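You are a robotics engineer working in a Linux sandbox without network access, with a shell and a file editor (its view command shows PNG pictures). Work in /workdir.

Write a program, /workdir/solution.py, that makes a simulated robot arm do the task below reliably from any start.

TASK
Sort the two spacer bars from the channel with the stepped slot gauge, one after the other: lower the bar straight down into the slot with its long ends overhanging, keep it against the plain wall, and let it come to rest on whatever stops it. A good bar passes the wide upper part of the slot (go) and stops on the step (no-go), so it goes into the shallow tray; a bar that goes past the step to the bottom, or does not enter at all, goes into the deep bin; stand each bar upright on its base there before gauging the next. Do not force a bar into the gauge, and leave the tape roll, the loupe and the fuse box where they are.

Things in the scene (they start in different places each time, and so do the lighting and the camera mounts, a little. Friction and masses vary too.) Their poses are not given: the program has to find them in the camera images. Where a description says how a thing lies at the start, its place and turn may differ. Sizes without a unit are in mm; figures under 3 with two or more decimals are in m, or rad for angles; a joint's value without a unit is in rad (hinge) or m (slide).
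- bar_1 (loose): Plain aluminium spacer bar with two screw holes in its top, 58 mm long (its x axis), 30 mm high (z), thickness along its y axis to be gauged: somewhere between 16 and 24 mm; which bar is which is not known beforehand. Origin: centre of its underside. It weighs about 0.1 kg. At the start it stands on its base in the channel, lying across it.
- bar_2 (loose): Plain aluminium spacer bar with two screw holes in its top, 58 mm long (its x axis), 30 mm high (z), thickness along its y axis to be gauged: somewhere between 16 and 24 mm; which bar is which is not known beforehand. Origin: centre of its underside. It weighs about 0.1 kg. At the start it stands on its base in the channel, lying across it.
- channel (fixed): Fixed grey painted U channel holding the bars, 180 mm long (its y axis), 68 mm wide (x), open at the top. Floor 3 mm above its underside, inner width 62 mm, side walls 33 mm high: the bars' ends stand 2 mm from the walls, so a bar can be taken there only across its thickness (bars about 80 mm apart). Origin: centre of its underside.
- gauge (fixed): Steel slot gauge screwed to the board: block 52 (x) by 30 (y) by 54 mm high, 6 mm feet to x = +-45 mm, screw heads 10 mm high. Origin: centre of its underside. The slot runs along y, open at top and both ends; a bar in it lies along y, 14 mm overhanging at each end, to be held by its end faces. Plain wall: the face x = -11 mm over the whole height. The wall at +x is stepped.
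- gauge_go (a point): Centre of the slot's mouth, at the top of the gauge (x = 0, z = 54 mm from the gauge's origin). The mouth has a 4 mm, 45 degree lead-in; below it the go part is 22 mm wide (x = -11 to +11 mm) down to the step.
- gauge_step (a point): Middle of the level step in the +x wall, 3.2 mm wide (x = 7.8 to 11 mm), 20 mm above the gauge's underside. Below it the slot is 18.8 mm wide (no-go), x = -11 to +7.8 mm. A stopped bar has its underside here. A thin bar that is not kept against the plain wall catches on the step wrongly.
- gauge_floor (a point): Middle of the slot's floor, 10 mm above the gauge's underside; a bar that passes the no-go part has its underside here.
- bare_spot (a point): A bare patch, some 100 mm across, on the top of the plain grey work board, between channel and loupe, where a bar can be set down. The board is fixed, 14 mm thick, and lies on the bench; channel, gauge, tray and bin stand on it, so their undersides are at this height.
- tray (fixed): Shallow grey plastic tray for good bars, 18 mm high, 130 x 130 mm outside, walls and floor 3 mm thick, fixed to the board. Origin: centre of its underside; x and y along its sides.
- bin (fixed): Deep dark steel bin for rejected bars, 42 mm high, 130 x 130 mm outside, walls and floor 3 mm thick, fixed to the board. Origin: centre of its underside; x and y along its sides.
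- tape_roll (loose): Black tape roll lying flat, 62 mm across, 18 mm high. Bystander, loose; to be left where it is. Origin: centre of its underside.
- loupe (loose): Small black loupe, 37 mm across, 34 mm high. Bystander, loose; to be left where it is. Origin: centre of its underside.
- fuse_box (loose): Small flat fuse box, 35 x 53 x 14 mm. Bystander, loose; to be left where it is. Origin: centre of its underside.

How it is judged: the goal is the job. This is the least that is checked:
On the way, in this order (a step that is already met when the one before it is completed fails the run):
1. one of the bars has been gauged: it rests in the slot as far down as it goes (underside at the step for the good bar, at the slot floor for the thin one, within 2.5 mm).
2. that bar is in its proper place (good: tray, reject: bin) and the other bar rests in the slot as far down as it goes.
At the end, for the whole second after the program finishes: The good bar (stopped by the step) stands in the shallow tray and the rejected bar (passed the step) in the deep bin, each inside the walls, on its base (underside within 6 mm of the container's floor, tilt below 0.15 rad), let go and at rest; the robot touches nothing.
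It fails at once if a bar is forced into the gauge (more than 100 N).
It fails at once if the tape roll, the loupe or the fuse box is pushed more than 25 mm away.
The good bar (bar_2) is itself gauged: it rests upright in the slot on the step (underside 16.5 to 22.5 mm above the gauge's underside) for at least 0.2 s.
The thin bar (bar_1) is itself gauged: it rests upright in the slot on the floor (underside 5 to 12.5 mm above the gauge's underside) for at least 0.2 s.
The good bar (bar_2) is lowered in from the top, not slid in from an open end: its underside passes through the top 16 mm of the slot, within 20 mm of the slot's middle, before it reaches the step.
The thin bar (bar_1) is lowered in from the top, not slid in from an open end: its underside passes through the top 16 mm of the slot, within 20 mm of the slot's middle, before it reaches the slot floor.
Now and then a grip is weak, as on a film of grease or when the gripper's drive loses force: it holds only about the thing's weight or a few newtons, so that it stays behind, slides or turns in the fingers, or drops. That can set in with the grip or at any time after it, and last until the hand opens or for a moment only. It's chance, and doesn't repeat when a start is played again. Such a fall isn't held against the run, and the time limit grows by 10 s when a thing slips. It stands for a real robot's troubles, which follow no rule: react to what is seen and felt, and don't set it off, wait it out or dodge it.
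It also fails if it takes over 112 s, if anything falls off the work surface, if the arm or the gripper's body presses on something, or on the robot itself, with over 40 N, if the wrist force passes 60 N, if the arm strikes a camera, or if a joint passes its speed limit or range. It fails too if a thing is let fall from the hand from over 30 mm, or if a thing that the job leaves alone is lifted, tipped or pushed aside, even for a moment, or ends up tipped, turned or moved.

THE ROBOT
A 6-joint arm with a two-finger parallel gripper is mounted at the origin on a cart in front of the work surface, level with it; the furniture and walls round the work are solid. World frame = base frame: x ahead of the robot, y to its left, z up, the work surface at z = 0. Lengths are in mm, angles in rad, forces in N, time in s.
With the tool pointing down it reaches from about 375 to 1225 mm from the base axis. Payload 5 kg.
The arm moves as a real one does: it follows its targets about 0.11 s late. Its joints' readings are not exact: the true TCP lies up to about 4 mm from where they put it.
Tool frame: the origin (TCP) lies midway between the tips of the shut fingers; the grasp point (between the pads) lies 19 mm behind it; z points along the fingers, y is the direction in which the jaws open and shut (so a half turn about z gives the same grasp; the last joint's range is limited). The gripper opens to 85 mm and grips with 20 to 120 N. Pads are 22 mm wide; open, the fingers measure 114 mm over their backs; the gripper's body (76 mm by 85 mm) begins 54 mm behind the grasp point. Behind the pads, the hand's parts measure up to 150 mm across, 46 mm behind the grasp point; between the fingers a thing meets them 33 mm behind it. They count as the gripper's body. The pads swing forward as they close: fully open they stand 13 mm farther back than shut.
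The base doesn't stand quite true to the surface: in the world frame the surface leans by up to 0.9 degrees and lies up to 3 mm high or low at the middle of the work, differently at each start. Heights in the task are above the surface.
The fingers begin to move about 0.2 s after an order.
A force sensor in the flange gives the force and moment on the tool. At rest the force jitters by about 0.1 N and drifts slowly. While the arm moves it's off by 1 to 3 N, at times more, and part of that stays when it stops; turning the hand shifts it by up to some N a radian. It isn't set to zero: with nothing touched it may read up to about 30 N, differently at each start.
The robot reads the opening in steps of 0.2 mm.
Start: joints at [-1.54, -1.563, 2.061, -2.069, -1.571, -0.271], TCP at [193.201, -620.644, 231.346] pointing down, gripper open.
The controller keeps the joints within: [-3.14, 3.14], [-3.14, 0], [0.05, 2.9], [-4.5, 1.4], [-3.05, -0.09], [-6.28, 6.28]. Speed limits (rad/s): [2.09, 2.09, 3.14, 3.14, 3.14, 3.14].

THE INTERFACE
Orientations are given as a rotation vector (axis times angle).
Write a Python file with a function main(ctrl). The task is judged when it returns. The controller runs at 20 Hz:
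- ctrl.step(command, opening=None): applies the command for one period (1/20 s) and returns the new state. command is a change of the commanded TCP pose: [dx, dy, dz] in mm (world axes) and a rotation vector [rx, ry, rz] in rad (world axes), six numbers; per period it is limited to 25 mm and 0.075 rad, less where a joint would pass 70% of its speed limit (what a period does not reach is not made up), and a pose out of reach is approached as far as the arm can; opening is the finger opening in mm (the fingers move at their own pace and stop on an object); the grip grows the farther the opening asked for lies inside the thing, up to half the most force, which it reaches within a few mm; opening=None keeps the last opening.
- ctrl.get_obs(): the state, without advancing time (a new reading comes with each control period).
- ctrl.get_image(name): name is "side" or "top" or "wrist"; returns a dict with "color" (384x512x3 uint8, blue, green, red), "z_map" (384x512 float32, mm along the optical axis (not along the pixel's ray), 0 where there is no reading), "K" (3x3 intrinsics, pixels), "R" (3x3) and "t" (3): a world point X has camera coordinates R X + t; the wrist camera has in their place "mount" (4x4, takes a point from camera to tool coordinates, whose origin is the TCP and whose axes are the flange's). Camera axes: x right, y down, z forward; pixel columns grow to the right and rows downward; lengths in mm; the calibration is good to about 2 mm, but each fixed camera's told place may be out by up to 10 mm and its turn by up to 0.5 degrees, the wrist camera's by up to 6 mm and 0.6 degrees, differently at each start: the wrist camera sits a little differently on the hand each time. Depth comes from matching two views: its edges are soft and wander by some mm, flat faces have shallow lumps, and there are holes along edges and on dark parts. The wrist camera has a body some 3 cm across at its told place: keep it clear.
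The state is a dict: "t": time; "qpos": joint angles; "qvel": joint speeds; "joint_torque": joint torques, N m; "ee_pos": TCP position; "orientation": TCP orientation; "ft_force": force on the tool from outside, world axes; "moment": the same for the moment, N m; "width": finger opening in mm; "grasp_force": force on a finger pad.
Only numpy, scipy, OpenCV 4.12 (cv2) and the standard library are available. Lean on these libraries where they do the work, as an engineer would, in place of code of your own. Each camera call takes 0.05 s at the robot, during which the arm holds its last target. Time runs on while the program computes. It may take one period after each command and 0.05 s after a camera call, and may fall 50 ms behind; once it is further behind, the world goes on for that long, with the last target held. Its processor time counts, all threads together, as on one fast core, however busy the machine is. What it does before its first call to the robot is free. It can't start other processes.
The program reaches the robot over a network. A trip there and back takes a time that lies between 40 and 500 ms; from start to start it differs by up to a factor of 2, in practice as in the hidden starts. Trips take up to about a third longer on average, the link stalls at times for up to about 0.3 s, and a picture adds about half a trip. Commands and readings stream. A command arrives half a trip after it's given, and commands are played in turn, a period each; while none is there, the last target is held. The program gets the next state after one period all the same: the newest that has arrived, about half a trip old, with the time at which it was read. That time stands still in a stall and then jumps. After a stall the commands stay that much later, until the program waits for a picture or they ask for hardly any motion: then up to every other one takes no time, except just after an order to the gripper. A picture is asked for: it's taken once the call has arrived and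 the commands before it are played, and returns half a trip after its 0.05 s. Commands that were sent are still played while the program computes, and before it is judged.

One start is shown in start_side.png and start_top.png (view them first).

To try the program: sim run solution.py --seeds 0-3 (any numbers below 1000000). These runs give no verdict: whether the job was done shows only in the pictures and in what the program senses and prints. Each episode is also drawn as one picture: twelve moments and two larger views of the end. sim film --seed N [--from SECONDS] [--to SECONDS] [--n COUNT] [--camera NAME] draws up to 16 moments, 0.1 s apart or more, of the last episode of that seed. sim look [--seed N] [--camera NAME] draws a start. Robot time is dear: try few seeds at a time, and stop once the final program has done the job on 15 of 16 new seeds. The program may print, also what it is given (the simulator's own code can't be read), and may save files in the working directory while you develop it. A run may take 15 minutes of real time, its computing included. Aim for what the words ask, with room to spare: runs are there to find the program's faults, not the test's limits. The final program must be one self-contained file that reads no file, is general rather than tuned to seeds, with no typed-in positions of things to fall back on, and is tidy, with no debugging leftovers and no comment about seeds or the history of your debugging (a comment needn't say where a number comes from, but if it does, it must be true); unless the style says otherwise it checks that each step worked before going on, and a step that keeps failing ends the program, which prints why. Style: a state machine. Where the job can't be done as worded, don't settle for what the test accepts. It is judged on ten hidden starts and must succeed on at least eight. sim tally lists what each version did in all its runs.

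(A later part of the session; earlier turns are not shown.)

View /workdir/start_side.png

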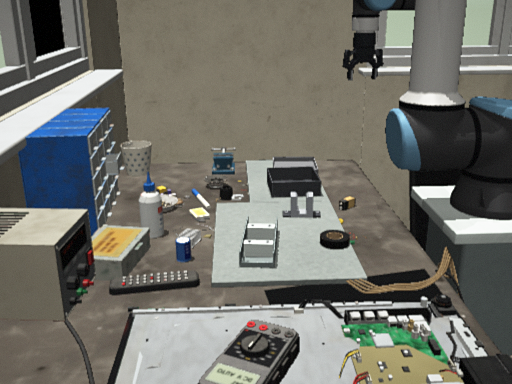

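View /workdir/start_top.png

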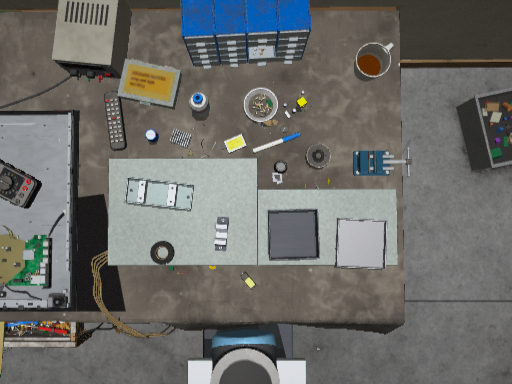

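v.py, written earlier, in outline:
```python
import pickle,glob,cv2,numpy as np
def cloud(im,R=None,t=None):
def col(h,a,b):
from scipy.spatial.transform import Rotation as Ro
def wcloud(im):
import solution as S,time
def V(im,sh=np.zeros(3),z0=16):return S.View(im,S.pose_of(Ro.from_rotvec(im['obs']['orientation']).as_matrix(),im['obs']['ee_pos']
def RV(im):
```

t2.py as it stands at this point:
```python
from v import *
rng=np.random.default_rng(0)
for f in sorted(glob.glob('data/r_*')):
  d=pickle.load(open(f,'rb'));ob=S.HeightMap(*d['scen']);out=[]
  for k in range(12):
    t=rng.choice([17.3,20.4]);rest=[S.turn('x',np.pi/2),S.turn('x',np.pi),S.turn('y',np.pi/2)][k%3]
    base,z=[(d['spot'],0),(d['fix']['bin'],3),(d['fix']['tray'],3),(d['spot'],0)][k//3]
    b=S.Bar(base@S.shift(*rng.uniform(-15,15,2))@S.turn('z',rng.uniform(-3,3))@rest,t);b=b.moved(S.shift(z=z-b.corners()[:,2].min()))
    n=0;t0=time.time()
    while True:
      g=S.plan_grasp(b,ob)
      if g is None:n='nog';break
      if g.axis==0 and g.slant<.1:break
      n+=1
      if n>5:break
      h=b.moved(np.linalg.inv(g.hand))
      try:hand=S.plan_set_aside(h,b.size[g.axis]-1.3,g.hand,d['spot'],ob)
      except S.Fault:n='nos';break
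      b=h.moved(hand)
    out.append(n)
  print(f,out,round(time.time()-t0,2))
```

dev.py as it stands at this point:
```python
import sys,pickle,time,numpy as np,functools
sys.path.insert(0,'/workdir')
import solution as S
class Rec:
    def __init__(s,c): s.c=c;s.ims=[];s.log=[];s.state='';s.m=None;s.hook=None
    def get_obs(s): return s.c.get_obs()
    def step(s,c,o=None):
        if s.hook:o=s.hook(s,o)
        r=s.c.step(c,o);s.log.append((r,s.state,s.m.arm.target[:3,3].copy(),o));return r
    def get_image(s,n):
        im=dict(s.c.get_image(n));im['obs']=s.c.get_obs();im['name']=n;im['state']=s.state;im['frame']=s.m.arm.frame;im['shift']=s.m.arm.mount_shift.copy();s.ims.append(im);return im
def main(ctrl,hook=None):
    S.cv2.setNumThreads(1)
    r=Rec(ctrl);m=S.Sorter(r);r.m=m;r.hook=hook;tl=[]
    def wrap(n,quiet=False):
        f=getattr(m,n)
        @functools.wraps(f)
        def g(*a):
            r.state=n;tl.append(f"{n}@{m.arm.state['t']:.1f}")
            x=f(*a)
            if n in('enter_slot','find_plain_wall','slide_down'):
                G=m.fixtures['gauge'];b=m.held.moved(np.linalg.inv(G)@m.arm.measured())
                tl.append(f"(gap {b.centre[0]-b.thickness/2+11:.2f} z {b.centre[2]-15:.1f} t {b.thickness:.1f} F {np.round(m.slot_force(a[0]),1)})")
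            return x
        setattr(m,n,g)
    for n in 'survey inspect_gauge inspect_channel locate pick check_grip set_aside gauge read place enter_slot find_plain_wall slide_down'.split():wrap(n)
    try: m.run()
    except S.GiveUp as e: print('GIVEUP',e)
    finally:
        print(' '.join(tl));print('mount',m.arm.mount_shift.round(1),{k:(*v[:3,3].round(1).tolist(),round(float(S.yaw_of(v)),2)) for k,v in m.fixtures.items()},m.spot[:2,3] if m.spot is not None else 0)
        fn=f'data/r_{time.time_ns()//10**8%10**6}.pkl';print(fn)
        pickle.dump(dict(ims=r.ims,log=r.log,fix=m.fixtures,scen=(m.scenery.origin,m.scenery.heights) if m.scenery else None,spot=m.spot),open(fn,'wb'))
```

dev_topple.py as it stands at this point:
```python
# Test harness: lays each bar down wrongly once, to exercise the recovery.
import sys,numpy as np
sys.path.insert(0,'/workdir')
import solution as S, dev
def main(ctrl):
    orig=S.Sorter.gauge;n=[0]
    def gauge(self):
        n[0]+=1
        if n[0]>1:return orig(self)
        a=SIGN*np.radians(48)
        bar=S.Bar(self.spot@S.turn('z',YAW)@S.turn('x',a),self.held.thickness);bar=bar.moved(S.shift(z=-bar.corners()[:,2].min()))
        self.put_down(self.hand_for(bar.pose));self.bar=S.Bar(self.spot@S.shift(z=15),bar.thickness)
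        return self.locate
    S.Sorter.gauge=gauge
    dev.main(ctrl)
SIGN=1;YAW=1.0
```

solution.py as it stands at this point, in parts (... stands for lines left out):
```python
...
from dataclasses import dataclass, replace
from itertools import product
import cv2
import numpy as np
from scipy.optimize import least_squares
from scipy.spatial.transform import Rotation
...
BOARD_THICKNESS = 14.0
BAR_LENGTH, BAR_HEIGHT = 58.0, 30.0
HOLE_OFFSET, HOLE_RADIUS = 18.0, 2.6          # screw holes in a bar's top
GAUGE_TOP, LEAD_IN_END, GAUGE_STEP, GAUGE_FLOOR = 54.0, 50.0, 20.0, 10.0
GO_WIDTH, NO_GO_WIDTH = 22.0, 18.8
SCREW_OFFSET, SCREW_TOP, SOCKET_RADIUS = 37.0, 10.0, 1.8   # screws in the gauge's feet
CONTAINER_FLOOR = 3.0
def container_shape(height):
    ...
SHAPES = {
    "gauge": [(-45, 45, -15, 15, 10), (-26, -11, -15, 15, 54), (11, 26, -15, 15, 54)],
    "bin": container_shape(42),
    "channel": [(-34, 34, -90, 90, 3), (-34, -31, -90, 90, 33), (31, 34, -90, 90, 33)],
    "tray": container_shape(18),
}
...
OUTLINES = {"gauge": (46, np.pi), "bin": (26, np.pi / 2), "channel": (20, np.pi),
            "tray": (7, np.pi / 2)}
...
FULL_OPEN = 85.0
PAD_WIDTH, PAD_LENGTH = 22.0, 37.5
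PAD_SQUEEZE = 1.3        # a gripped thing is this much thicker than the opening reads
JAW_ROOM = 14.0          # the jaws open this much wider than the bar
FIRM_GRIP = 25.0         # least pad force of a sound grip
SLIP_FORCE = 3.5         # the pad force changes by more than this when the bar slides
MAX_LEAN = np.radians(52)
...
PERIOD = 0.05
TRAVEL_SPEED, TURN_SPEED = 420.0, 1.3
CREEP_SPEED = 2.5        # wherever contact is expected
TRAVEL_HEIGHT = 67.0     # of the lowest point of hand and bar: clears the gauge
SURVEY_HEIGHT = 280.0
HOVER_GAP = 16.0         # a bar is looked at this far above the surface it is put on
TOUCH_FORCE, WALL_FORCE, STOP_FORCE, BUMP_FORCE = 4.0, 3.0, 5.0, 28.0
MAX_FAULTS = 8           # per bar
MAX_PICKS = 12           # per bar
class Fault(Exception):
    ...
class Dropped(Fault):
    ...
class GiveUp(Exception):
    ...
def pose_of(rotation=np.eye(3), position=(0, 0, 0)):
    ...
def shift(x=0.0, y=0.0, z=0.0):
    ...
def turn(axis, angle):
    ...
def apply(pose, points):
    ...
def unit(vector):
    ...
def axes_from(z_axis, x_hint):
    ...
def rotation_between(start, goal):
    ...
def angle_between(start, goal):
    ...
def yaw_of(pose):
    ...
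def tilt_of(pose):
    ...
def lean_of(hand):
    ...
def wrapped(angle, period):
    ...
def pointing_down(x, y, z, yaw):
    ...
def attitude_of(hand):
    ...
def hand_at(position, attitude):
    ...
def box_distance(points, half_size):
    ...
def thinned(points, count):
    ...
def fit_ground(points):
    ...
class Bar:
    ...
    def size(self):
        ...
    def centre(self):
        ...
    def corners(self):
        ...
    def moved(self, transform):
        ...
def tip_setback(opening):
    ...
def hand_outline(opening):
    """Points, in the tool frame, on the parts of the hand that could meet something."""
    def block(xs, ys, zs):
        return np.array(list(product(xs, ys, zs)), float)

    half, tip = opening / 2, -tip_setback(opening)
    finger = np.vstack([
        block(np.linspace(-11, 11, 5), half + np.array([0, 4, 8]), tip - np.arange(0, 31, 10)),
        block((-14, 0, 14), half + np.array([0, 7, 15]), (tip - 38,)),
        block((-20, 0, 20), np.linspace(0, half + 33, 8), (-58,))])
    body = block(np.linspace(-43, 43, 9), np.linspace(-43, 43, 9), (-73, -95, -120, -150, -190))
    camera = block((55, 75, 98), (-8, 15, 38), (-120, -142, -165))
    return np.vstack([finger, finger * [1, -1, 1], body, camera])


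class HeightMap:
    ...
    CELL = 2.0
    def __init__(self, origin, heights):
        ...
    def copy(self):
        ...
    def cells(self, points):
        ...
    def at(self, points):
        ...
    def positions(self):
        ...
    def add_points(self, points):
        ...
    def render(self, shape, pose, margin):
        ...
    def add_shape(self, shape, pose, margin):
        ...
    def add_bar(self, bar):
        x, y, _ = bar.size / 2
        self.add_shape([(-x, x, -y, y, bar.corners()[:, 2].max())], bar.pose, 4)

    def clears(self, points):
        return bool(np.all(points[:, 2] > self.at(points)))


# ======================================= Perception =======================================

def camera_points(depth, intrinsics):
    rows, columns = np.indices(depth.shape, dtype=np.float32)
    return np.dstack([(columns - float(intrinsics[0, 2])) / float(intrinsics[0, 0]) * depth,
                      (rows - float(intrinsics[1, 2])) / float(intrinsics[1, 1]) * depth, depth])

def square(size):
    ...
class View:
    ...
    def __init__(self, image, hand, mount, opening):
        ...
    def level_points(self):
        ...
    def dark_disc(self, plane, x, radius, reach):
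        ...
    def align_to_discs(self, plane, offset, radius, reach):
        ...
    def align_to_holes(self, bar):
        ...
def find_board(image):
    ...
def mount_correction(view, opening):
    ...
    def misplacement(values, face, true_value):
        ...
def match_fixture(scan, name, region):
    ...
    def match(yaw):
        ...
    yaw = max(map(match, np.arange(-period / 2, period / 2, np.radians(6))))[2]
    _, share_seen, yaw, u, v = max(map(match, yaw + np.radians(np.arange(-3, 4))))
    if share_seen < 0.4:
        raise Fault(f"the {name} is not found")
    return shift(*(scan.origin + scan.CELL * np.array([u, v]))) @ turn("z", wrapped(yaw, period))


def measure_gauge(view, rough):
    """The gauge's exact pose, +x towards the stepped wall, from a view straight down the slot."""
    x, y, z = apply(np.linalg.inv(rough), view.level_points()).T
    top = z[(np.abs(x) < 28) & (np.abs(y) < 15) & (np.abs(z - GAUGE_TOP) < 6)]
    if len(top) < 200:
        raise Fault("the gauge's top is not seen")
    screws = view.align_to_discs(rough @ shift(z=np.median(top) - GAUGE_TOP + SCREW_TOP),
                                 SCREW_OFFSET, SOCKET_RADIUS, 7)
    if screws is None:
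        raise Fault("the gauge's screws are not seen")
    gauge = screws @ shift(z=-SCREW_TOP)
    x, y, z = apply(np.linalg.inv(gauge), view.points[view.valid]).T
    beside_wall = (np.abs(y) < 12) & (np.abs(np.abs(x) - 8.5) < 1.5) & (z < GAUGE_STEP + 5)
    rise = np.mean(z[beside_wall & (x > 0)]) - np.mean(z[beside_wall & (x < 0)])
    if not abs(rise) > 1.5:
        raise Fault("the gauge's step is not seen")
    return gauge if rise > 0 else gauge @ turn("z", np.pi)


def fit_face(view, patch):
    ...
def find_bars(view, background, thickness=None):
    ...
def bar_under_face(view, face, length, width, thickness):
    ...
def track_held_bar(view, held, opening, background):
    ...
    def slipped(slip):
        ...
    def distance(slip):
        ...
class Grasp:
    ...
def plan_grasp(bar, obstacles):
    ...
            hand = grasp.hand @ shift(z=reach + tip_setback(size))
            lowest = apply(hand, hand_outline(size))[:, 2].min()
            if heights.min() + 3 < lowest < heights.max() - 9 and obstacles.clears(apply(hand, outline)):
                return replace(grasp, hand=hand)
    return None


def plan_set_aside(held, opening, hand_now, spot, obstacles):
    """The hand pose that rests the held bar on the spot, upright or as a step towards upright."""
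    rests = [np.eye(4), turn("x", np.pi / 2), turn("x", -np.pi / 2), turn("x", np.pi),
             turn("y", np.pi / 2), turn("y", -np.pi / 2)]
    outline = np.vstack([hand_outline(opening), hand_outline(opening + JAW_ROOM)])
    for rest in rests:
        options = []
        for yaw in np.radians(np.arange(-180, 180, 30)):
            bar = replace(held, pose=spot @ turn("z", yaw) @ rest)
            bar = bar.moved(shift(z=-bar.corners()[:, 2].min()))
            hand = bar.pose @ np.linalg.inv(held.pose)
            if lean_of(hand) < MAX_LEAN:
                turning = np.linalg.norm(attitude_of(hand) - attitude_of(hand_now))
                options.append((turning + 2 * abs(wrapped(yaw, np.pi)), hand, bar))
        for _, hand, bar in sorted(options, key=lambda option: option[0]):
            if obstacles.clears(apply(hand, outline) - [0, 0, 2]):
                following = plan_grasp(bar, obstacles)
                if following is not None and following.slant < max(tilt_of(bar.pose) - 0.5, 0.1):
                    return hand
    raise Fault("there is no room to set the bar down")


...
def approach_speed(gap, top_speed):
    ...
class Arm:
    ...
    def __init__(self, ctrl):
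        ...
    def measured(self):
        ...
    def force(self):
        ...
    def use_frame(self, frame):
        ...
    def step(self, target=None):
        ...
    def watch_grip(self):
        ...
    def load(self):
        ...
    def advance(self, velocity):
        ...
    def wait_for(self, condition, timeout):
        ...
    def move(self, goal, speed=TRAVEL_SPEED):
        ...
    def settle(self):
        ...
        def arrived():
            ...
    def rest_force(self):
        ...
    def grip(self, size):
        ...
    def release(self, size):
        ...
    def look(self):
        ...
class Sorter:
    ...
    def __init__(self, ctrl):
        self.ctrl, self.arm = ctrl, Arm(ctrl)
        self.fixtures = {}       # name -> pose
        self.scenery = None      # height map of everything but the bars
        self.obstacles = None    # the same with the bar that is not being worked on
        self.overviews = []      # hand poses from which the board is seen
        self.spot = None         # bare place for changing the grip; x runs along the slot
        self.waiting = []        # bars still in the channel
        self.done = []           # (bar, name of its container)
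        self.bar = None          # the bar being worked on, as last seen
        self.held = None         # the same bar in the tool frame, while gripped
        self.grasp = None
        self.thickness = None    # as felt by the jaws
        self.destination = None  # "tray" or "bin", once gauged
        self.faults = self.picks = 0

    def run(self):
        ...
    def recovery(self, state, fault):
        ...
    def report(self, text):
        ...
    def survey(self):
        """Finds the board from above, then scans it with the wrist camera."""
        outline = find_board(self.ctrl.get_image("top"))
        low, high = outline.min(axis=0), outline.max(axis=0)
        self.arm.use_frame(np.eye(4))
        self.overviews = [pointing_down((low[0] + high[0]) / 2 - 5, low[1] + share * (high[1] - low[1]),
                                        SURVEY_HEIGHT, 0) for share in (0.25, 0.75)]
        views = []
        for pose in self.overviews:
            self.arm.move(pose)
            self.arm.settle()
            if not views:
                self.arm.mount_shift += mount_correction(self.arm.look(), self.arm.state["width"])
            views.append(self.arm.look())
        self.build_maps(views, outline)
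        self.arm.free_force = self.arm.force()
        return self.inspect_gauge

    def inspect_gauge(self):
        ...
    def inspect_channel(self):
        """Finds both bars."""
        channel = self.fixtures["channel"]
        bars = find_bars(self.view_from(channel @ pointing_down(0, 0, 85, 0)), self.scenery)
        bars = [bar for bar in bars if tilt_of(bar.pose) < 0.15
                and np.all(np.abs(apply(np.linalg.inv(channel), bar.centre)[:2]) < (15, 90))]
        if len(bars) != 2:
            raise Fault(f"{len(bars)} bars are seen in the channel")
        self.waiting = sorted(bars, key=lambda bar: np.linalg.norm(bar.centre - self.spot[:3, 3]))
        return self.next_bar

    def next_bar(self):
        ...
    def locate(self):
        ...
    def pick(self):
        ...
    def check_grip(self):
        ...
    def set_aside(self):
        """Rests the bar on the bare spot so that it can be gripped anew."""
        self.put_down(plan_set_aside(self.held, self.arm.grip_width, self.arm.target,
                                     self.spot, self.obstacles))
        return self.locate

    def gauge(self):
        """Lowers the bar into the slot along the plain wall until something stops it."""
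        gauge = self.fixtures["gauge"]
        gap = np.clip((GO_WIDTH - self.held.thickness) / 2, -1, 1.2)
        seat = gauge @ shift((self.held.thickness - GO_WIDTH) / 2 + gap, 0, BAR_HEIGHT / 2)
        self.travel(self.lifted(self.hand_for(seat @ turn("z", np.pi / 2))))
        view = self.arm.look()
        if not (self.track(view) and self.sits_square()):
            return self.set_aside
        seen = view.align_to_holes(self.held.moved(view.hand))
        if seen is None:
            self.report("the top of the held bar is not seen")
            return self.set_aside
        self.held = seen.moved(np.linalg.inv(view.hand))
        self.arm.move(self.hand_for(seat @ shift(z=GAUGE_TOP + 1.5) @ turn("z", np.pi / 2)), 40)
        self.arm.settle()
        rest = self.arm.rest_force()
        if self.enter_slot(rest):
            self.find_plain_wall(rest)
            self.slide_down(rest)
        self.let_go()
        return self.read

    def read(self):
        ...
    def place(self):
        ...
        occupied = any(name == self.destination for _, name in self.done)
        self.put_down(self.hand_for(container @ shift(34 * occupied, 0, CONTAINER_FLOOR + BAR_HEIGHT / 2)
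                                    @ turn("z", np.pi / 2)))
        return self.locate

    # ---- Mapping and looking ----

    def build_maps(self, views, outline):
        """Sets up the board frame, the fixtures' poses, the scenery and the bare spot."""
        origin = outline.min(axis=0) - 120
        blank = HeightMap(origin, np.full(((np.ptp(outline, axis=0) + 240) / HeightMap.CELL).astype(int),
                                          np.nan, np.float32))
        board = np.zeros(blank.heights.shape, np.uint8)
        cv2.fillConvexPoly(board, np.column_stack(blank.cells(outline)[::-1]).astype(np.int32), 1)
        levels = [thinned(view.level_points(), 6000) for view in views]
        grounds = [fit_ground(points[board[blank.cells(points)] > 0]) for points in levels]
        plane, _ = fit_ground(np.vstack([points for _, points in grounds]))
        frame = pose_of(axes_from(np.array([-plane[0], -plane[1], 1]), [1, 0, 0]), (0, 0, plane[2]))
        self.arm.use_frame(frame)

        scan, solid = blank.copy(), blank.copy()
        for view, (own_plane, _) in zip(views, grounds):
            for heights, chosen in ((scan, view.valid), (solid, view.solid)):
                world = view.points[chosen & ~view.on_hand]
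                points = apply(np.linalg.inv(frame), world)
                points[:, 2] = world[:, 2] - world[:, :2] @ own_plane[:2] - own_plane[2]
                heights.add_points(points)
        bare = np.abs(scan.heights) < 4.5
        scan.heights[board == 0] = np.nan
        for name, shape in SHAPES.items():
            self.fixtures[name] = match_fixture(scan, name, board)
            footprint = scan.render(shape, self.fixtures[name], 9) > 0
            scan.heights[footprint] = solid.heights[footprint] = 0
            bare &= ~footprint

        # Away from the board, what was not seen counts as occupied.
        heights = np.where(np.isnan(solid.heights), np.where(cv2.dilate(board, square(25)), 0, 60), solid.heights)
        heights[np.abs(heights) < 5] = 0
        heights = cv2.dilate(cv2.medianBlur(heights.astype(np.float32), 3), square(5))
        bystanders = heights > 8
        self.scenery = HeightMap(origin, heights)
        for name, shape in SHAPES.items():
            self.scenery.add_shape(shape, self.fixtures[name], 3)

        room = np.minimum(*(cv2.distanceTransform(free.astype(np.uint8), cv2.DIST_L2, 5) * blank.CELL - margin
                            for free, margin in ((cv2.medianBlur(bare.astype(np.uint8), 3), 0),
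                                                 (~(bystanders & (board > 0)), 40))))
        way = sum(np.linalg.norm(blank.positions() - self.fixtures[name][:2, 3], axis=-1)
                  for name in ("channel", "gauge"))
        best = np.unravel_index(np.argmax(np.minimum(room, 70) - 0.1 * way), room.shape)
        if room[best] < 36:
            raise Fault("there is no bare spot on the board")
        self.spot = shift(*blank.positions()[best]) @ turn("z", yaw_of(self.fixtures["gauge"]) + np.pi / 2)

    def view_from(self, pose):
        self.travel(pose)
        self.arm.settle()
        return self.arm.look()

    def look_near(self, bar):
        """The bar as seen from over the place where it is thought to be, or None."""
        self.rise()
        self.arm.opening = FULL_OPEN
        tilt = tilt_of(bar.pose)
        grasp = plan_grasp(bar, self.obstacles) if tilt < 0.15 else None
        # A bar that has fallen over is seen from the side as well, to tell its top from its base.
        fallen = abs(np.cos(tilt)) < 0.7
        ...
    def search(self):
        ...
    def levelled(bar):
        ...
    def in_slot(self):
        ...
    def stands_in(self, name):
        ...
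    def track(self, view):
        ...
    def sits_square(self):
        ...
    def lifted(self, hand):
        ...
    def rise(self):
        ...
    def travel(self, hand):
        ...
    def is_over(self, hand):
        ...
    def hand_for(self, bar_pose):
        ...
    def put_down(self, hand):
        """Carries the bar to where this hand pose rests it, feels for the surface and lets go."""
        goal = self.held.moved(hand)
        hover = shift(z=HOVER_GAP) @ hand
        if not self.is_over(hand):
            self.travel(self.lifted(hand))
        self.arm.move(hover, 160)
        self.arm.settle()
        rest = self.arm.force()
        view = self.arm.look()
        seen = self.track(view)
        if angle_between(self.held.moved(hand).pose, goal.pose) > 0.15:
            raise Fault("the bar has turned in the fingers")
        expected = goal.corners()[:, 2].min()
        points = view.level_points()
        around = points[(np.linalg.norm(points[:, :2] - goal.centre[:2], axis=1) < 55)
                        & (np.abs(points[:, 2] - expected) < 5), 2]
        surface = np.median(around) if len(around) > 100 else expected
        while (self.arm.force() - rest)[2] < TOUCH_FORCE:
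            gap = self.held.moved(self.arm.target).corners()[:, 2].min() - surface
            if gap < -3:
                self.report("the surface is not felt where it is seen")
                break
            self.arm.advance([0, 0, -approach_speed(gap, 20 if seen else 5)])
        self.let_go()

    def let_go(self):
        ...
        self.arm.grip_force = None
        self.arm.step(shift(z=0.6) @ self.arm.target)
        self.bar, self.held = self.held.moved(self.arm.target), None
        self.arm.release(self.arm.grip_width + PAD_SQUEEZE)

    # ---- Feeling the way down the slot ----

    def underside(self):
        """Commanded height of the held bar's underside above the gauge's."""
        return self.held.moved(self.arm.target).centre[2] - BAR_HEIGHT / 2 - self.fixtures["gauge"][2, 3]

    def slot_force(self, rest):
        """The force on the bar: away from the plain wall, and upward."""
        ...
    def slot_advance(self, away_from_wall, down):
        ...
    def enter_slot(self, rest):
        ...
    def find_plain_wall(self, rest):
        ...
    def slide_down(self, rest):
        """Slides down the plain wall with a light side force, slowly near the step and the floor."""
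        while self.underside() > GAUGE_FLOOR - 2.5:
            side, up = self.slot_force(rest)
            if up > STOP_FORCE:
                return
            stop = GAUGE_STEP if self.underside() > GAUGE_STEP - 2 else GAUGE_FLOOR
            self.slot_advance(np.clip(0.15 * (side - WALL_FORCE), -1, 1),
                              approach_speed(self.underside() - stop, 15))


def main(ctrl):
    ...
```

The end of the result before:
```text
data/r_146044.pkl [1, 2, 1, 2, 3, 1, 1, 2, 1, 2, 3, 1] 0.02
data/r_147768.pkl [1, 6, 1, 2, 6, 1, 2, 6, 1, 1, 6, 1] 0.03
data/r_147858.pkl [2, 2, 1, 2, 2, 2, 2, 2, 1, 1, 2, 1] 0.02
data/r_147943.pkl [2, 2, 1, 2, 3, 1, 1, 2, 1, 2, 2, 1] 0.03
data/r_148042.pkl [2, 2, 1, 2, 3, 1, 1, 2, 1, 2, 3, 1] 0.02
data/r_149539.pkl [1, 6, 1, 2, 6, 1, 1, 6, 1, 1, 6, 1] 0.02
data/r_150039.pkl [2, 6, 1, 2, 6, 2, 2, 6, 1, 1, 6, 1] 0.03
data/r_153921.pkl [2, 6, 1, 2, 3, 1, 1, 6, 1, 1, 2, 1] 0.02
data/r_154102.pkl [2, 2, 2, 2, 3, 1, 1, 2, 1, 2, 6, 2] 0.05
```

```bash
cd /workdir; python3 - <<'E'
s=open('solution.py').read()
def rep(a,b):
    global s
    assert s.count(a)==1,(s.count(a),a)
    s=s.replace(a,b)
def between(a,b,new):
    global s
    i=s.index(a);j=s.index(b,i);s=s[:i]+new+s[j:]
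rep("hand_now, spot, obstacles):","hand_now, spots, obstacles):")
rep("rests the held bar on the spot,","rests the held bar on a bare spot,")
rep("    for rest in rests:","    for rest, spot in product(rests, spots):")
rep("np.arange(-180, 180, 30)","np.arange(-180, 180, 15)")
rep("self.spot = None         # bare place for changing the grip; x runs along the slot","self.spots = []          # bare places for changing the grip, best first; x along the slot")
rep("self.spot[:3, 3]","self.spots[0][:3, 3]")
rep("self.spot, self.obstacles","self.spots, self.obstacles")
rep("(-73, -95, -120, -150, -190))","(-73, -95, -120, -150, -190))\n    wrist = block(np.linspace(-60, 60, 5), np.linspace(-60, 60, 5), (-230, -280))")
rep("body, camera])","body, wrist, camera])")
between("    def build_maps","    def view_from",'''    def build_maps(self, views, outline):
        """Sets up the board frame, the fixtures' poses, the scenery and the bare spots."""
        margin = 160
        cells = ((np.ptp(outline, axis=0) + 2 * margin) / HeightMap.CELL).astype(int)
        scan = HeightMap(outline.min(axis=0) - margin, np.full(cells, np.nan, np.float32))
        solid = scan.copy()
        board = np.zeros(cells, np.uint8)
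        cv2.fillConvexPoly(board, np.column_stack(scan.cells(outline)[::-1]).astype(np.int32), 1)

        levels = [thinned(view.level_points(), 6000) for view in views]
        grounds = [fit_ground(points[board[scan.cells(points)] > 0]) for points in levels]
        plane, _ = fit_ground(np.vstack([points for _, points in grounds]))
        frame = pose_of(axes_from(np.array([-plane[0], -plane[1], 1]), [1, 0, 0]), (0, 0, plane[2]))
        for view, (own_plane, _) in zip(views, grounds):
            for heights, chosen in ((scan, view.valid), (solid, view.solid)):
                world = view.points[chosen & ~view.on_hand]
                points = apply(np.linalg.inv(frame), world)
                points[:, 2] = world[:, 2] - world[:, :2] @ own_plane[:2] - own_plane[2]
                heights.add_points(points)

        bare = np.abs(scan.heights) < 4.5
        scan.heights[board == 0] = np.nan
        for name, shape in SHAPES.items():
            self.fixtures[name] = match_fixture(scan, name, board)
            footprint = scan.render(shape, self.fixtures[name], 9) > 0
            scan.heights[footprint] = solid.heights[footprint] = 0
            bare &= ~footprint

        # What was not seen is taken to be as high as it is far from the board.
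        heights = np.where(np.isnan(solid.heights), distance_from(board > 0), solid.heights)
        heights[np.abs(heights) < 5] = 0
        self.scenery = HeightMap(scan.origin, cv2.dilate(cv2.medianBlur(heights, 3), square(5)))
        self.choose_spots(bare, (self.scenery.heights > 10) & (board > 0))
        for name, shape in SHAPES.items():
            self.scenery.add_shape(shape, self.fixtures[name], 3)
        self.arm.use_frame(frame)

    def choose_spots(self, bare, bystanders):
        """Roomy places on the board, well away from loose things and near channel and gauge."""
        positions = self.scenery.positions()
        room = np.minimum(distance_from(cv2.medianBlur(bare.astype(np.uint8), 3) == 0),
                          distance_from(bystanders) - 40)
        way = sum(np.linalg.norm(positions - self.fixtures[name][:2, 3], axis=-1)
                  for name in ("channel", "gauge"))
        merit = np.where(room > 36, np.minimum(room, 70) - 0.1 * way, -np.inf)
        along_slot = turn("z", yaw_of(self.fixtures["gauge"]) + np.pi / 2)
        self.spots = []
        while len(self.spots) < 6 and np.isfinite(merit.max()):
            best = positions[np.unravel_index(np.argmax(merit), merit.shape)]
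            self.spots.append(shift(*best) @ along_slot)
            merit[np.linalg.norm(positions - best, axis=-1) < 35] = -np.inf
        if not self.spots:
            raise Fault("there is no bare spot on the board")

''')
rep('''# ======================================= Perception''','''def distance_from(cells):
    """For each cell of a height map, how far it is from the nearest marked cell."""
    return cv2.distanceTransform((~cells).astype(np.uint8), cv2.DIST_L2, 5) * HeightMap.CELL


# ======================================= Perception''')
rep('''        self.arm.use_frame(np.eye(4))
''','')
open('solution.py','w').write(s)
E
sed -i "s/m.spot\[:2,3\] if m.spot is not None else 0/[p[:2,3].round().tolist() for p in m.spots[:2]]/; s/spot=m.spot)/spots=m.spots)/" dev.py; sed -i 's/self.spot@/self.spots[0]@/g' dev_topple.py
cat >> v.py <<'E'
class Fake:
    def __init__(s,o):s.o=o
    def get_obs(s):return s.o
def rebuild(f):
    d=pickle.load(open(f,'rb'));m=S.Sorter(Fake(d['ims'][0]['obs']))
    m.build_maps([RV(d['ims'][i]) for i in(2,3)],S.find_board(d['ims'][0]));return m,d
E
python3 - <<'E'
s=open('/workdir/t2.py').read()
s=s.replace("d=pickle.load(open(f,'rb'));ob=S.HeightMap(*d['scen'])","m,d=rebuild(f);ob=m.scenery;d['spot']=m.spots[0]").replace("g.hand,d['spot']","g.hand,m.spots").replace("print(f,out,","print(f,out,m.spots[0][:2,3].round(),len(m.spots),[round(float(S.yaw_of(p)),2) for p in m.fixtures.values()],")
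open('/workdir/t2.py','w').write(s)
E
python3 t2.py
```

```text
data/r_146044.pkl [1, 2, 1, 2, 3, 1, 1, 2, 1, 1, 2, 1] [610.  78.] 6 [0.26, -0.05, -0.1, -0.05] 0.02
data/r_147768.pkl [1, 2, 1, 2, 3, 1, 1, 2, 1, 1, 2, 1] [549. 149.] 6 [-0.12, 0.09, -0.02, -0.12] 0.02
data/r_147858.pkl [2, 2, 1, 2, 2, 2, 2, 2, 1, 1, 2, 1] [637.  79.] 6 [-0.28, 0.07, 0.03, 0.05] 0.03
data/r_147943.pkl [1, 2, 1, 2, 3, 1, 1, 2, 1, 2, 2, 1] [606.  84.] 6 [0.26, 0.0, -0.14, 0.05] 0.02
data/r_148042.pkl [2, 2, 1, 2, 3, 1, 1, 2, 1, 1, 2, 1] [590. 102.] 6 [-0.1, 0.05, -0.03, 0.02] 0.03
data/r_149539.pkl [2, 2, 1, 2, 3, 1, 1, 2, 1, 2, 2, 1] [584.  88.] 6 [0.31, -0.12, -0.23, -0.07] 0.03
data/r_150039.pkl [2, 2, 1, 2, 3, 2, 2, 2, 1, 1, 2, 1] [622.  92.] 6 [-0.16, -0.12, -0.02, 0.1] 0.03
data/r_153921.pkl [2, 2, 1, 2, 3, 1, 1, 2, 1, 1, 2, 1] [642.  40.] 6 [-0.23, 0.02, -0.23, -0.07] 0.03
data/r_154102.pkl [2, 2, 2, 2, 3, 1, 1, 2, 1, 2, 2, 2] [640.  47.] 6 [-0.12, 0.09, 0.12, -0.05] 0.07
```

```bash
cd /workdir; sim run dev_topple.py --seeds 9-9; sed 's/^SIGN=1;YAW=1.0/SIGN=-1;YAW=0.2/' dev_topple.py > dev_topple2.py; sim run dev_topple2.py --seeds 11-11
```

```text
seed 9: ran (108.05 s, 0.39 s of it while the program computed)
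  peaks (forces smoothed over 0.04 s; joint_speed as a share of its limit): {'wrist_N': 21.35, 'joint_speed': 0.51}
  printed:
    [ 63.5 s] the bar rests on the floor (underside at 9.0 mm): to the bin
    [ 72.8 s] the bar stands in the bin
    [ 98.1 s] the bar rests on the step (underside at 18.5 mm): to the tray
    [106.6 s] the bar stands in the tray
    [106.6 s] both bars are sorted
    survey@0.0 inspect_gauge@4.5 inspect_channel@6.5 locate@7.8 pick@8.8 check_grip@11.1 set_aside@11.4 locate@16.9 pick@19.6 check_grip@21.9 gauge@22.3 locate@27.9 pick@32.1 check_grip@37.2 set_aside@37.6 locate@44.1 pick@48.0 check_grip@50.4 gauge@50.6 enter_slot@52.4 (gap 1.09 z 47.6 t 17.3 F [-0.3 -0.2]) find_plain_wall@54.8 (gap -0.02 z 46.9 t 17.3 F [ 1.7 -0.5]) slide_down@56.0 (gap -0.28 z 8.7 t 17.3 F [-0.5  6.2]) read@63.3 pick@63.5 check_grip@65.8 place@66.0 locate@71.6 locate@72.8 pick@74.9 check_grip@77.2 set_aside@77.4 locate@83.0 pick@85.7 check_grip@88.0 gauge@88.3 enter_slot@90.1 (gap 0.70 z 47.6 t 20.4 F [-0.  -0.4]) find_plain_wall@92.5 (gap -0.03 z 47.0 t 20.4 F [ 1.7 -0.8]) slide_down@93.5 (gap -0.17 z 18.7 t 20.4 F [-2.   9.6]) read@97.8 pick@98.1 check_grip@100.3 place@100.6 locate@105.4
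    mount [ 1.  -3.7  1.5] {'gauge': (467.3, 76.7, -0.4, -0.11), 'bin': (529.9, -243.1, 0.0, 0.09), 'channel': (585.9, 198.9, 0.0, 0.12), 'tray': (533.9, -75.1, 0.0, -0.05)} [[640.0, 47.0], [584.0, 47.0]]
    data/r_157522.pkl
seed 9 drawn, picture: /workdir/pics/film_13_9.png
1 run
seed 11: ran (111.23 s, 0.44 s of it while the program computed)
  peaks (forces smoothed over 0.04 s; joint_speed as a share of its limit): {'wrist_N': 22.09, 'joint_speed': 0.6}
  printed:
    [ 68.1 s] the bar rests on the floor (underside at 9.7 mm): to the bin
    [ 77.0 s] the bar stands in the bin
    [101.5 s] the bar rests on the step (underside at 19.3 mm): to the tray
    [109.8 s] the bar stands in the tray
    [109.8 s] both bars are sorted
    survey@0.0 inspect_gauge@4.4 inspect_channel@6.2 locate@7.5 pick@8.5 check_grip@10.7 set_aside@11.0 locate@16.4 pick@19.1 check_grip@21.4 gauge@21.7 locate@26.9 pick@30.2 check_grip@33.2 set_aside@33.5 locate@38.7 pick@40.5 check_grip@43.8 set_aside@44.1 locate@50.2 pick@52.3 check_grip@54.6 gauge@55.1 enter_slot@57.5 (gap 1.11 z 47.6 t 17.3 F [ 0.1 -0.3]) find_plain_wall@59.9 (gap 0.21 z 47.0 t 17.3 F [ 1.8 -0.6]) slide_down@61.0 (gap 0.26 z 9.6 t 17.3 F [-1.4 10.4]) read@67.8 pick@68.1 check_grip@70.4 place@70.7 locate@75.8 locate@77.0 pick@79.2 check_grip@81.5 set_aside@81.7 locate@87.1 pick@89.7 check_grip@92.0 gauge@92.3 enter_slot@93.9 (gap 0.73 z 47.6 t 20.4 F [0.4 0.4]) find_plain_wall@96.3 (gap 0.35 z 47.0 t 20.4 F [ 2.1 -0.5]) slide_down@97.0 (gap 0.35 z 19.5 t 20.4 F [-0.4  6.5]) read@101.2 pick@101.5 check_grip@103.8 place@104.0 locate@108.7
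    mount [ 5.8 -2.6 -2.6] {'gauge': (528.8, 59.5, -1.0, 0.1), 'bin': (511.1, -310.5, 0.0, -0.03), 'channel': (579.1, 197.5, 0.0, -0.12), 'tray': (501.1, -96.5, 0.0, 0.1)} [[637.0, 51.0], [631.0, 15.0]]
    data/r_159939.pkl
seed 11 drawn, picture: /workdir/pics/film_14_11.png
1 run
```

```bash
cd /workdir; python3 - <<'E'
s=open('solution.py').read()
def rep(a,b):
    global s
    assert s.count(a)==1,(s.count(a),a)
    s=s.replace(a,b)
def between(a,b,new):
    global s
    i=s.index(a);j=s.index(b,i);s=s[:i]+new+s[j:]
between("def measure_gauge","    if screws is None",'''def match_gauge_height(view, gauge):
    """The gauge's pose, raised or lowered to where its top is seen."""
    x, y, z = apply(np.linalg.inv(gauge), view.level_points()).T
    top = z[(np.abs(np.abs(x) - 20.5) < 6) & (np.abs(y) < 15) & (np.abs(z - GAUGE_TOP) < 6)]
    if len(top) < 100:
        raise Fault("the gauge's top is not seen")
    return gauge @ shift(z=np.median(top) - GAUGE_TOP)


def measure_gauge(view, rough):
    """The gauge's exact pose, +x towards the stepped wall, from a view straight down the slot."""
    screws = view.align_to_discs(match_gauge_height(view, rough) @ shift(z=SCREW_TOP),
                                 SCREW_OFFSET, SOCKET_RADIUS, 7)
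''')
between("        gauge = self.fixtures[\"gauge\"]\n        gap","        view = self.arm.look()\n        if not (self.track",'''        self.travel(self.lifted(self.over_slot()))
''')
rep('''        self.arm.move(self.hand_for(seat @ shift(z=GAUGE_TOP + 1.5) @ turn("z", np.pi / 2)), 40)
''','''        self.fixtures["gauge"] = match_gauge_height(view, self.fixtures["gauge"])
        self.arm.move(self.over_slot(), 40)
''')
rep('''        self.travel(self.lifted(self.over_slot()))
''','''        self.travel(self.lifted(self.over_slot()))
        self.arm.settle()
''')
rep('''    def underside(self):''','''    def over_slot(self):
        """The hand pose that holds the bar just over the mouth, a little clear of the plain wall."""
        x = min((self.held.thickness - GO_WIDTH) / 2 + 1.2, 0)
        return self.hand_for(self.fixtures["gauge"] @ shift(x, 0, GAUGE_TOP + 1.5 + BAR_HEIGHT / 2)
                             @ turn("z", np.pi / 2))

    def underside(self):''')
rep("GAUGE_STEP - 2 else","GAUGE_STEP - 2.5 else")
rep("GAUGE_FLOOR - 2.5:","GAUGE_FLOOR - 3:")
open('solution.py','w').write(s)
E
cat > t3.py <<'E'
from v import *
for f in sorted(glob.glob('data/r_*')):
  d=pickle.load(open(f,'rb'));G=d['fix']['gauge']
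  v=RV([i for i in d['ims'] if i['state']=='inspect_gauge'][-1])
  x,y,z=S.apply(np.linalg.inv(G),v.points[v.valid]).T
  b=(abs(y)<12)&(abs(abs(x)-8.5)<1.5)&(z<25)
  rise=z[b&(x>0)].mean()-z[b&(x<0)].mean()
  o=[]
  for im in d['ims']:
    if im['state']=='gauge':
      v=RV(im);x,y,z=S.apply(np.linalg.inv(G),v.level_points()).T
      m=(abs(abs(x)-20.5)<6)&(abs(y)<15)&(abs(z-54)<6);o.append((int(m.sum()),round(float(np.median(z[m])-54),2) if m.any() else 0))
  T=d['ims'][0];ol=S.find_board(T)
  print(f,'rise',rise.round(1),o,ol.min(0).round(),ol.max(0).round())
E
python3 t3.py
```

```text
data/r_146044.pkl rise 7.5 [(84, -0.25), (56, -0.15)] [ 404. -402.] [705. 380.]
data/r_147768.pkl rise 8.4 [(671, 0.08), (659, 0.13)] [ 401. -417.] [699. 367.]
data/r_147858.pkl rise 8.0 [(0, 0), (0, 0)] [ 401. -411.] [763. 373.]
data/r_147943.pkl rise 7.6 [(45, 0.13), (66, 0.1)] [ 390. -402.] [690. 380.]
data/r_148042.pkl rise 8.0 [(11, -0.32), (19, -0.3)] [ 402. -404.] [695. 371.]
data/r_149539.pkl rise 8.0 [(243, 0.25), (212, 0.3)] [ 400. -408.] [697. 374.]
data/r_150039.pkl rise 7.7 [(207, -0.14), (233, -0.16)] [ 400. -410.] [697. 371.]
data/r_153921.pkl rise 8.0 [(0, 0), (540, -0.29), (82, -0.34)] [ 398. -404.] [757. 382.]
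data/r_154102.pkl rise 8.2 [(0, 0)] [ 410. -401.] [710. 378.]
data/r_157522.pkl rise 8.8 [(0, 0), (0, 0), (0, 0)] [ 410. -401.] [710. 378.]
data/r_159939.pkl rise 7.3 [(0, 0), (761, -0.15), (174, -0.2)] [ 387. -409.] [685. 376.]
```

```bash
cd /workdir; cat > t3.py <<'E'
from v import *
for f in sorted(glob.glob('data/r_*')):
  d=pickle.load(open(f,'rb'));G=d['fix']['gauge'];o=[]
  for im in d['ims']:
    if im['state'] in('read','inspect_gauge'):
      v=RV(im);x,y,z=S.apply(np.linalg.inv(G),v.points[v.solid&(v.normals[...,2]>.93)]).T
      r=[]
      for m in ((abs(x-20.5)<6)&(abs(y)<15)&(abs(z-54)<6),(abs(x+20.5)<6)&(abs(y)<15)&(abs(z-54)<6),(abs(x)<7)&(abs(y)<25)&(z>35)&(z<53),(abs(x-60)<10)&(abs(y)<25)):
        r.append(round(float(np.median(z[m])),1) if m.sum()>30 else None)
      o.append(r)
  print(f,o[1:])
E
python3 t3.py
```

```text
data/r_146044.pkl [[54.0, 54.1, None, None], [53.7, 53.7, 49.3, -0.5], [53.6, 53.6, 39.7, -0.5]]
data/r_147768.pkl [[54.1, 53.9, None, None], [54.1, 54.0, 49.7, -0.0], [54.0, 54.0, 40.1, -0.0]]
data/r_147858.pkl [[54.1, 53.9, None, None], [54.2, 54.2, 40.2, -0.1], [54.2, 54.2, 49.9, -0.1]]
data/r_147943.pkl [[54.0, 54.1, None, None], [53.7, 53.7, 49.4, -0.1], [53.6, 53.6, 39.8, -0.2]]
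data/r_148042.pkl [[54.0, 54.0, None, None], [53.6, 53.7, 39.7, -0.5], [53.7, 53.7, 49.3, -0.5]]
data/r_149539.pkl [[54.0, 54.1, None, None], [54.1, 54.2, 40.2, -0.0], [54.2, 54.2, 49.9, -0.0]]
data/r_150039.pkl [[53.9, 54.1, None, None], [53.8, 54.0, 40.0, -0.5], [53.8, 53.9, 49.6, -0.5]]
data/r_153921.pkl [[54.0, 54.0, None, None], [53.9, 53.9, 49.5, -0.3], [53.9, 53.8, 39.9, -0.3]]
data/r_154102.pkl [[54.0, 54.0, None, 0.1]]
data/r_157522.pkl [[54.0, 54.0, None, 0.1], [52.7, 52.8, 38.9, -1.0], [52.8, 52.9, 48.5, -1.0]]
data/r_159939.pkl [[53.9, 54.1, None, None], [53.5, 53.6, 39.7, -0.5], [53.6, 53.7, 49.3, -0.4]]
```

```bash
cd /workdir; python3 - <<'E'
s=open('solution.py').read()
def rep(a,b):
    global s
    assert s.count(a)==1,(s.count(a),a)
    s=s.replace(a,b)
rep('''        self.travel(self.lifted(self.over_slot()))
''','''        self.travel(self.lifted(self.over_slot()) @ shift(-18))      # bar and gauge both in view
''')
rep('''        self.arm.move(self.over_slot(), 40)
''','''        self.arm.move(self.lifted(self.over_slot()))
        self.arm.move(self.over_slot(), 30)
''')
open('solution.py','w').write(s)
E
sim run dev.py --seeds 12-19 | grep -v mount
```

```text
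seed 12: ran (86.53 s, 0.43 s of it while the program computed)
  peaks (forces smoothed over 0.04 s; joint_speed as a share of its limit): {'wrist_N': 27.54, 'joint_speed': 0.4}
  printed:
    [ 35.5 s] the bar rests on the step (underside at 19.2 mm): to the tray
    [ 44.8 s] the bar stands in the tray
    [ 75.3 s] the bar rests on the floor (underside at 9.6 mm): to the bin
    [ 85.0 s] the bar stands in the bin
    [ 85.0 s] both bars are sorted
    survey@0.0 inspect_gauge@5.2 inspect_channel@7.5 locate@9.1 pick@10.3 check_grip@12.6 set_aside@13.1 locate@18.9 pick@21.8 check_grip@24.3 gauge@24.6 enter_slot@27.3 (gap 0.72 z 47.8 t 20.4 F [-0.5  0.1]) find_plain_wall@29.8 (gap 0.17 z 47.0 t 20.4 F [ 1.5 -0.6]) slide_down@30.7 (gap 0.25 z 19.5 t 20.4 F [0.  6.5]) read@35.1 pick@35.5 check_grip@38.0 place@38.4 locate@43.5 locate@44.8 pick@46.8 check_grip@49.2 set_aside@49.6 locate@55.5 pick@58.3 check_grip@60.8 gauge@61.1 enter_slot@63.9 (gap 1.09 z 47.9 t 17.3 F [ 0.1 -0.5]) find_plain_wall@66.3 (gap 0.12 z 47.0 t 17.3 F [ 1.6 -1. ]) slide_down@67.6 (gap 0.24 z 9.5 t 17.3 F [-2.4 11.5]) read@74.9 pick@75.3 check_grip@77.8 place@78.1 locate@83.7
    data/r_162254.pkl
seed 13: ran (86.88 s, 0.33 s of it while the program computed)
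  peaks (forces smoothed over 0.04 s; joint_speed as a share of its limit): {'wrist_N': 22.2, 'joint_speed': 0.4}
  printed:
    [ 36.0 s] the bar rests on the step (underside at 19.3 mm): to the tray
    [ 45.2 s] the bar stands in the tray
    [ 75.7 s] the bar rests on the floor (underside at 9.7 mm): to the bin
    [ 85.4 s] the bar stands in the bin
    [ 85.4 s] both bars are sorted
    survey@0.0 inspect_gauge@5.1 inspect_channel@7.5 locate@9.2 pick@10.4 check_grip@12.7 set_aside@13.1 locate@19.0 pick@22.1 check_grip@24.7 gauge@25.2 enter_slot@28.1 (gap 0.75 z 48.0 t 20.4 F [ 0.4 -0.2]) find_plain_wall@30.4 (gap 0.06 z 47.0 t 20.4 F [ 1.8 -0.4]) slide_down@31.5 (gap -0.14 z 19.6 t 20.4 F [-0.6  6.9]) read@35.6 pick@36.0 check_grip@38.3 place@38.7 locate@43.9 locate@45.2 pick@47.2 check_grip@49.6 set_aside@50.0 locate@55.9 pick@58.8 check_grip@61.4 gauge@61.7 enter_slot@64.4 (gap 1.09 z 48.1 t 17.3 F [-0.1 -0.2]) find_plain_wall@67.0 (gap -0.05 z 47.0 t 17.3 F [ 1.8 -0.6]) slide_down@68.4 (gap -0.33 z 9.6 t 17.3 F [0.7 5.6]) read@75.3 pick@75.7 check_grip@78.1 place@78.5 locate@84.1
    data/r_162351.pkl
seed 14: ran (95.47 s, 0.49 s of it while the program computed)
  peaks (forces smoothed over 0.04 s; joint_speed as a share of its limit): {'wrist_N': 23.92, 'joint_speed': 0.49}
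  printed:
    [ 36.5 s] the bar rests on the floor (underside at 9.6 mm): to the bin
    [ 45.2 s] the bar stands in the bin
    [ 49.6 s] set_aside: the bar slips in the fingers
    [ 62.4 s] gauge: the bar slips in the fingers
    [ 68.2 s] the surface is not felt where it is seen
    [ 84.1 s] the bar rests on the step (underside at 19.2 mm): to the tray
    [ 94.0 s] the bar stands in the tray
    [ 94.0 s] both bars are sorted
    survey@0.0 inspect_gauge@4.6 inspect_channel@6.8 locate@8.2 pick@9.2 check_grip@11.5 set_aside@11.8 locate@17.4 pick@20.1 check_grip@22.5 gauge@22.9 enter_slot@25.5 (gap 1.15 z 47.7 t 17.3 F [0.1 0.6]) find_plain_wall@27.9 (gap -0.12 z 47.0 t 17.3 F [1.9 0.3]) slide_down@29.3 (gap -0.10 z 9.5 t 17.3 F [-1.3 10.1]) read@36.1 pick@36.5 check_grip@38.8 place@39.1 locate@44.0 locate@45.2 pick@46.7 check_grip@49.0 set_aside@49.3 check_grip@49.6 set_aside@50.4 locate@56.1 pick@58.8 check_grip@61.1 gauge@61.8 check_grip@62.4 set_aside@63.0 locate@68.8 pick@70.0 check_grip@72.5 gauge@73.1 enter_slot@75.7 (gap 0.73 z 47.7 t 20.4 F [-0.  -0.3]) find_plain_wall@78.1 (gap -0.05 z 47.0 t 20.4 F [ 1.7 -0.9]) slide_down@79.2 (gap -0.03 z 19.5 t 20.4 F [-1.7  9.5]) read@83.7 pick@84.1 check_grip@86.5 place@87.2 locate@92.7
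    data/r_162512.pkl
seed 15: ran (83.66 s, 0.38 s of it while the program computed)
  peaks (forces smoothed over 0.04 s; joint_speed as a share of its limit): {'wrist_N': 21.93, 'joint_speed': 0.4}
  printed:
    [ 37.3 s] the bar rests on the floor (underside at 10.0 mm): to the bin
    [ 46.6 s] the bar stands in the bin
    [ 73.2 s] the bar rests on the step (underside at 19.6 mm): to the tray
    [ 82.2 s] the bar stands in the tray
    [ 82.2 s] both bars are sorted
    survey@0.0 inspect_gauge@4.8 inspect_channel@7.2 locate@8.9 pick@10.0 check_grip@12.4 set_aside@12.7 locate@18.3 pick@21.1 check_grip@23.6 gauge@23.9 enter_slot@26.6 (gap 1.11 z 47.8 t 17.3 F [-0.4 -0.2]) find_plain_wall@29.0 (gap 0.14 z 47.0 t 17.3 F [1.9 0. ]) slide_down@30.3 (gap 0.50 z 9.9 t 17.3 F [0.8 6.1]) read@37.0 pick@37.3 check_grip@39.7 place@40.1 locate@45.3 locate@46.6 pick@49.1 check_grip@51.4 set_aside@51.7 locate@57.2 pick@60.0 check_grip@62.5 gauge@62.8 enter_slot@65.4 (gap 0.73 z 47.8 t 20.4 F [ 0.1 -0.3]) find_plain_wall@67.8 (gap 0.16 z 47.0 t 20.4 F [ 1.8 -0.7]) slide_down@68.7 (gap 0.44 z 19.9 t 20.4 F [-0.8  7.7]) read@72.8 pick@73.2 check_grip@75.6 place@76.1 locate@80.9
    data/r_162303.pkl
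seed 16: ran (86.03 s, 0.45 s of it while the program computed)
  peaks (forces smoothed over 0.04 s; joint_speed as a share of its limit): {'wrist_N': 21.32, 'joint_speed': 0.41}
  printed:
    [ 34.3 s] the bar rests on the step (underside at 19.5 mm): to the tray
    [ 44.1 s] the bar stands in the tray
    [ 73.8 s] the bar rests on the floor (underside at 9.8 mm): to the bin
    [ 76.6 s] place: the bar slips in the fingers
    [ 84.5 s] the bar stands in the bin
    [ 84.5 s] both bars are sorted
    survey@0.0 inspect_gauge@4.8 inspect_channel@7.2 locate@8.7 pick@9.8 check_grip@12.2 set_aside@12.6 locate@18.3 pick@21.2 check_grip@23.6 gauge@24.0 enter_slot@26.7 (gap 0.71 z 47.8 t 20.4 F [0.7 0.5]) find_plain_wall@29.1 (gap 0.16 z 46.9 t 20.4 F [1.5 0.2]) slide_down@29.9 (gap 0.26 z 19.8 t 20.4 F [-1.4 10.1]) read@33.9 pick@34.3 check_grip@36.7 place@37.1 locate@42.6 locate@44.1 pick@46.2 check_grip@48.5 set_aside@48.8 locate@54.6 pick@57.4 check_grip@60.0 gauge@60.3 enter_slot@63.0 (gap 1.12 z 47.9 t 17.3 F [-0.4  0.1]) find_plain_wall@65.4 (gap 0.07 z 47.0 t 17.3 F [ 1.6 -0.3]) slide_down@66.7 (gap 0.18 z 9.7 t 17.3 F [-1.4  9.7]) read@73.5 pick@73.8 check_grip@76.2 place@76.5 check_grip@76.6 place@77.2 locate@83.2
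    data/r_164192.pkl
seed 17: ran (91.02 s, 0.38 s of it while the program computed)
  peaks (forces smoothed over 0.04 s; joint_speed as a share of its limit): {'wrist_N': 19.52, 'joint_speed': 0.4}
  printed:
    [ 38.2 s] the bar rests on the floor (underside at 9.9 mm): to the bin
    [ 40.7 s] pick: the bar has left the fingers
    [ 52.7 s] the bar stands in the bin
    [ 80.2 s] the bar rests on the step (underside at 19.5 mm): to the tray
    [ 89.5 s] the bar stands in the tray
    [ 89.5 s] both bars are sorted
    survey@0.0 inspect_gauge@5.0 inspect_channel@7.4 locate@9.0 pick@10.1 check_grip@12.5 set_aside@12.9 locate@18.9 pick@21.8 check_grip@24.3 gauge@24.7 enter_slot@27.3 (gap 1.10 z 47.9 t 17.3 F [0.5 0.5]) find_plain_wall@29.7 (gap -0.05 z 46.9 t 17.3 F [ 1.8 -0.5]) slide_down@31.1 (gap -0.14 z 9.8 t 17.3 F [-0.1  6.4]) read@37.9 pick@38.2 locate@40.7 pick@41.9 check_grip@44.8 place@45.5 locate@51.4 locate@52.7 pick@55.2 check_grip@57.6 set_aside@57.9 locate@63.9 pick@66.7 check_grip@69.2 gauge@69.6 enter_slot@72.2 (gap 0.72 z 47.9 t 20.4 F [-0.7 -0.6]) find_plain_wall@74.6 (gap -0.06 z 47.0 t 20.4 F [ 1.7 -0.9]) slide_down@75.7 (gap -0.09 z 19.8 t 20.4 F [-1.1  7.7]) read@79.8 pick@80.2 check_grip@82.7 place@83.0 locate@88.2
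    data/r_164303.pkl
seed 18: ran (91.5 s, 0.45 s of it while the program computed)
  peaks (forces smoothed over 0.04 s; joint_speed as a share of its limit): {'wrist_N': 21.22, 'joint_speed': 0.4}
  printed:
    [ 24.3 s] pick: the bar has left the fingers
    [ 42.2 s] the bar rests on the floor (underside at 10.0 mm): to the bin
    [ 52.1 s] the bar stands in the bin
    [ 79.6 s] the bar rests on the step (underside at 19.6 mm): to the tray
    [ 83.5 s] place: the bar slips in the fingers
    [ 90.0 s] the bar stands in the tray
    [ 90.0 s] both bars are sorted
    survey@0.0 inspect_gauge@5.4 inspect_channel@7.8 locate@9.4 pick@10.6 check_grip@12.9 set_aside@13.3 locate@19.0 pick@21.8 locate@24.3 pick@25.1 check_grip@27.6 gauge@28.4 enter_slot@31.1 (gap 1.14 z 47.9 t 17.3 F [0.1 0.5]) find_plain_wall@33.5 (gap -0.25 z 47.0 t 17.3 F [1.7 0.4]) slide_down@35.1 (gap -0.20 z 9.9 t 17.3 F [-1.2  9.1]) read@41.8 pick@42.2 check_grip@44.5 place@45.2 locate@50.7 locate@52.1 pick@54.5 check_grip@56.9 set_aside@57.3 locate@63.0 pick@65.9 check_grip@68.7 gauge@69.1 enter_slot@71.7 (gap 0.73 z 47.9 t 20.4 F [ 0.4 -0.1]) find_plain_wall@74.1 (gap -0.20 z 46.9 t 20.4 F [ 1.7 -0.3]) slide_down@75.2 (gap -0.18 z 19.9 t 20.4 F [0.4 6. ]) read@79.2 pick@79.6 check_grip@82.0 place@82.4 check_grip@83.5 place@84.4 locate@88.6
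    data/r_164345.pkl
seed 19: ran (94.32 s, 0.39 s of it while the program computed)
  peaks (forces smoothed over 0.04 s; joint_speed as a share of its limit): {'wrist_N': 23.17, 'joint_speed': 0.42}
  printed:
    [ 27.4 s] gauge: the bar slips in the fingers
    [ 27.9 s] gauge: the bar slips in the fingers
    [ 42.3 s] the bar rests on the floor (underside at 9.9 mm): to the bin
    [ 44.5 s] pick: the bar has left the fingers
    [ 56.0 s] the bar stands in the bin
    [ 83.3 s] the bar rests on the step (underside at 19.5 mm): to the tray
    [ 92.8 s] the bar stands in the tray
    [ 92.8 s] both bars are sorted
    survey@0.0 inspect_gauge@5.1 inspect_channel@7.4 locate@8.9 pick@10.0 check_grip@12.4 set_aside@12.8 locate@18.7 pick@21.5 check_grip@24.0 gauge@24.4 enter_slot@27.1 check_grip@27.4 gauge@27.8 check_grip@27.9 gauge@28.5 enter_slot@31.1 (gap 1.11 z 47.8 t 17.3 F [-0.1  0.1]) find_plain_wall@33.5 (gap -0.42 z 47.0 t 17.3 F [ 1.8 -0.2]) slide_down@35.2 (gap -0.59 z 9.8 t 17.3 F [-0.  7.]) read@41.9 pick@42.3 locate@44.5 pick@45.6 check_grip@48.5 place@49.3 locate@54.5 locate@56.0 pick@57.9 check_grip@60.2 set_aside@60.6 locate@66.6 pick@69.4 check_grip@71.7 gauge@72.4 enter_slot@75.1 (gap 0.72 z 47.9 t 20.4 F [-0.   0.2]) find_plain_wall@77.5 (gap -0.32 z 47.0 t 20.4 F [ 2.  -0.5]) slide_down@78.8 (gap -0.51 z 19.7 t 20.4 F [-1.8 10.3]) read@82.9 pick@83.3 check_grip@85.7 place@86.0 locate@91.5
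    data/r_164564.pkl
seed 12 drawn, picture: /workdir/pics/film_22_12.png
seed 13 drawn, picture: /workdir/pics/film_22_13.png
seed 14 drawn, picture: /workdir/pics/film_22_14.png
seed 15 drawn, picture: /workdir/pics/film_22_15.png
seed 16 drawn, picture: /workdir/pics/film_22_16.png
seed 17 drawn, picture: /workdir/pics/film_22_17.png
seed 18 drawn, picture: /workdir/pics/film_22_18.png
seed 19 drawn, picture: /workdir/pics/film_22_19.png
8 run
```

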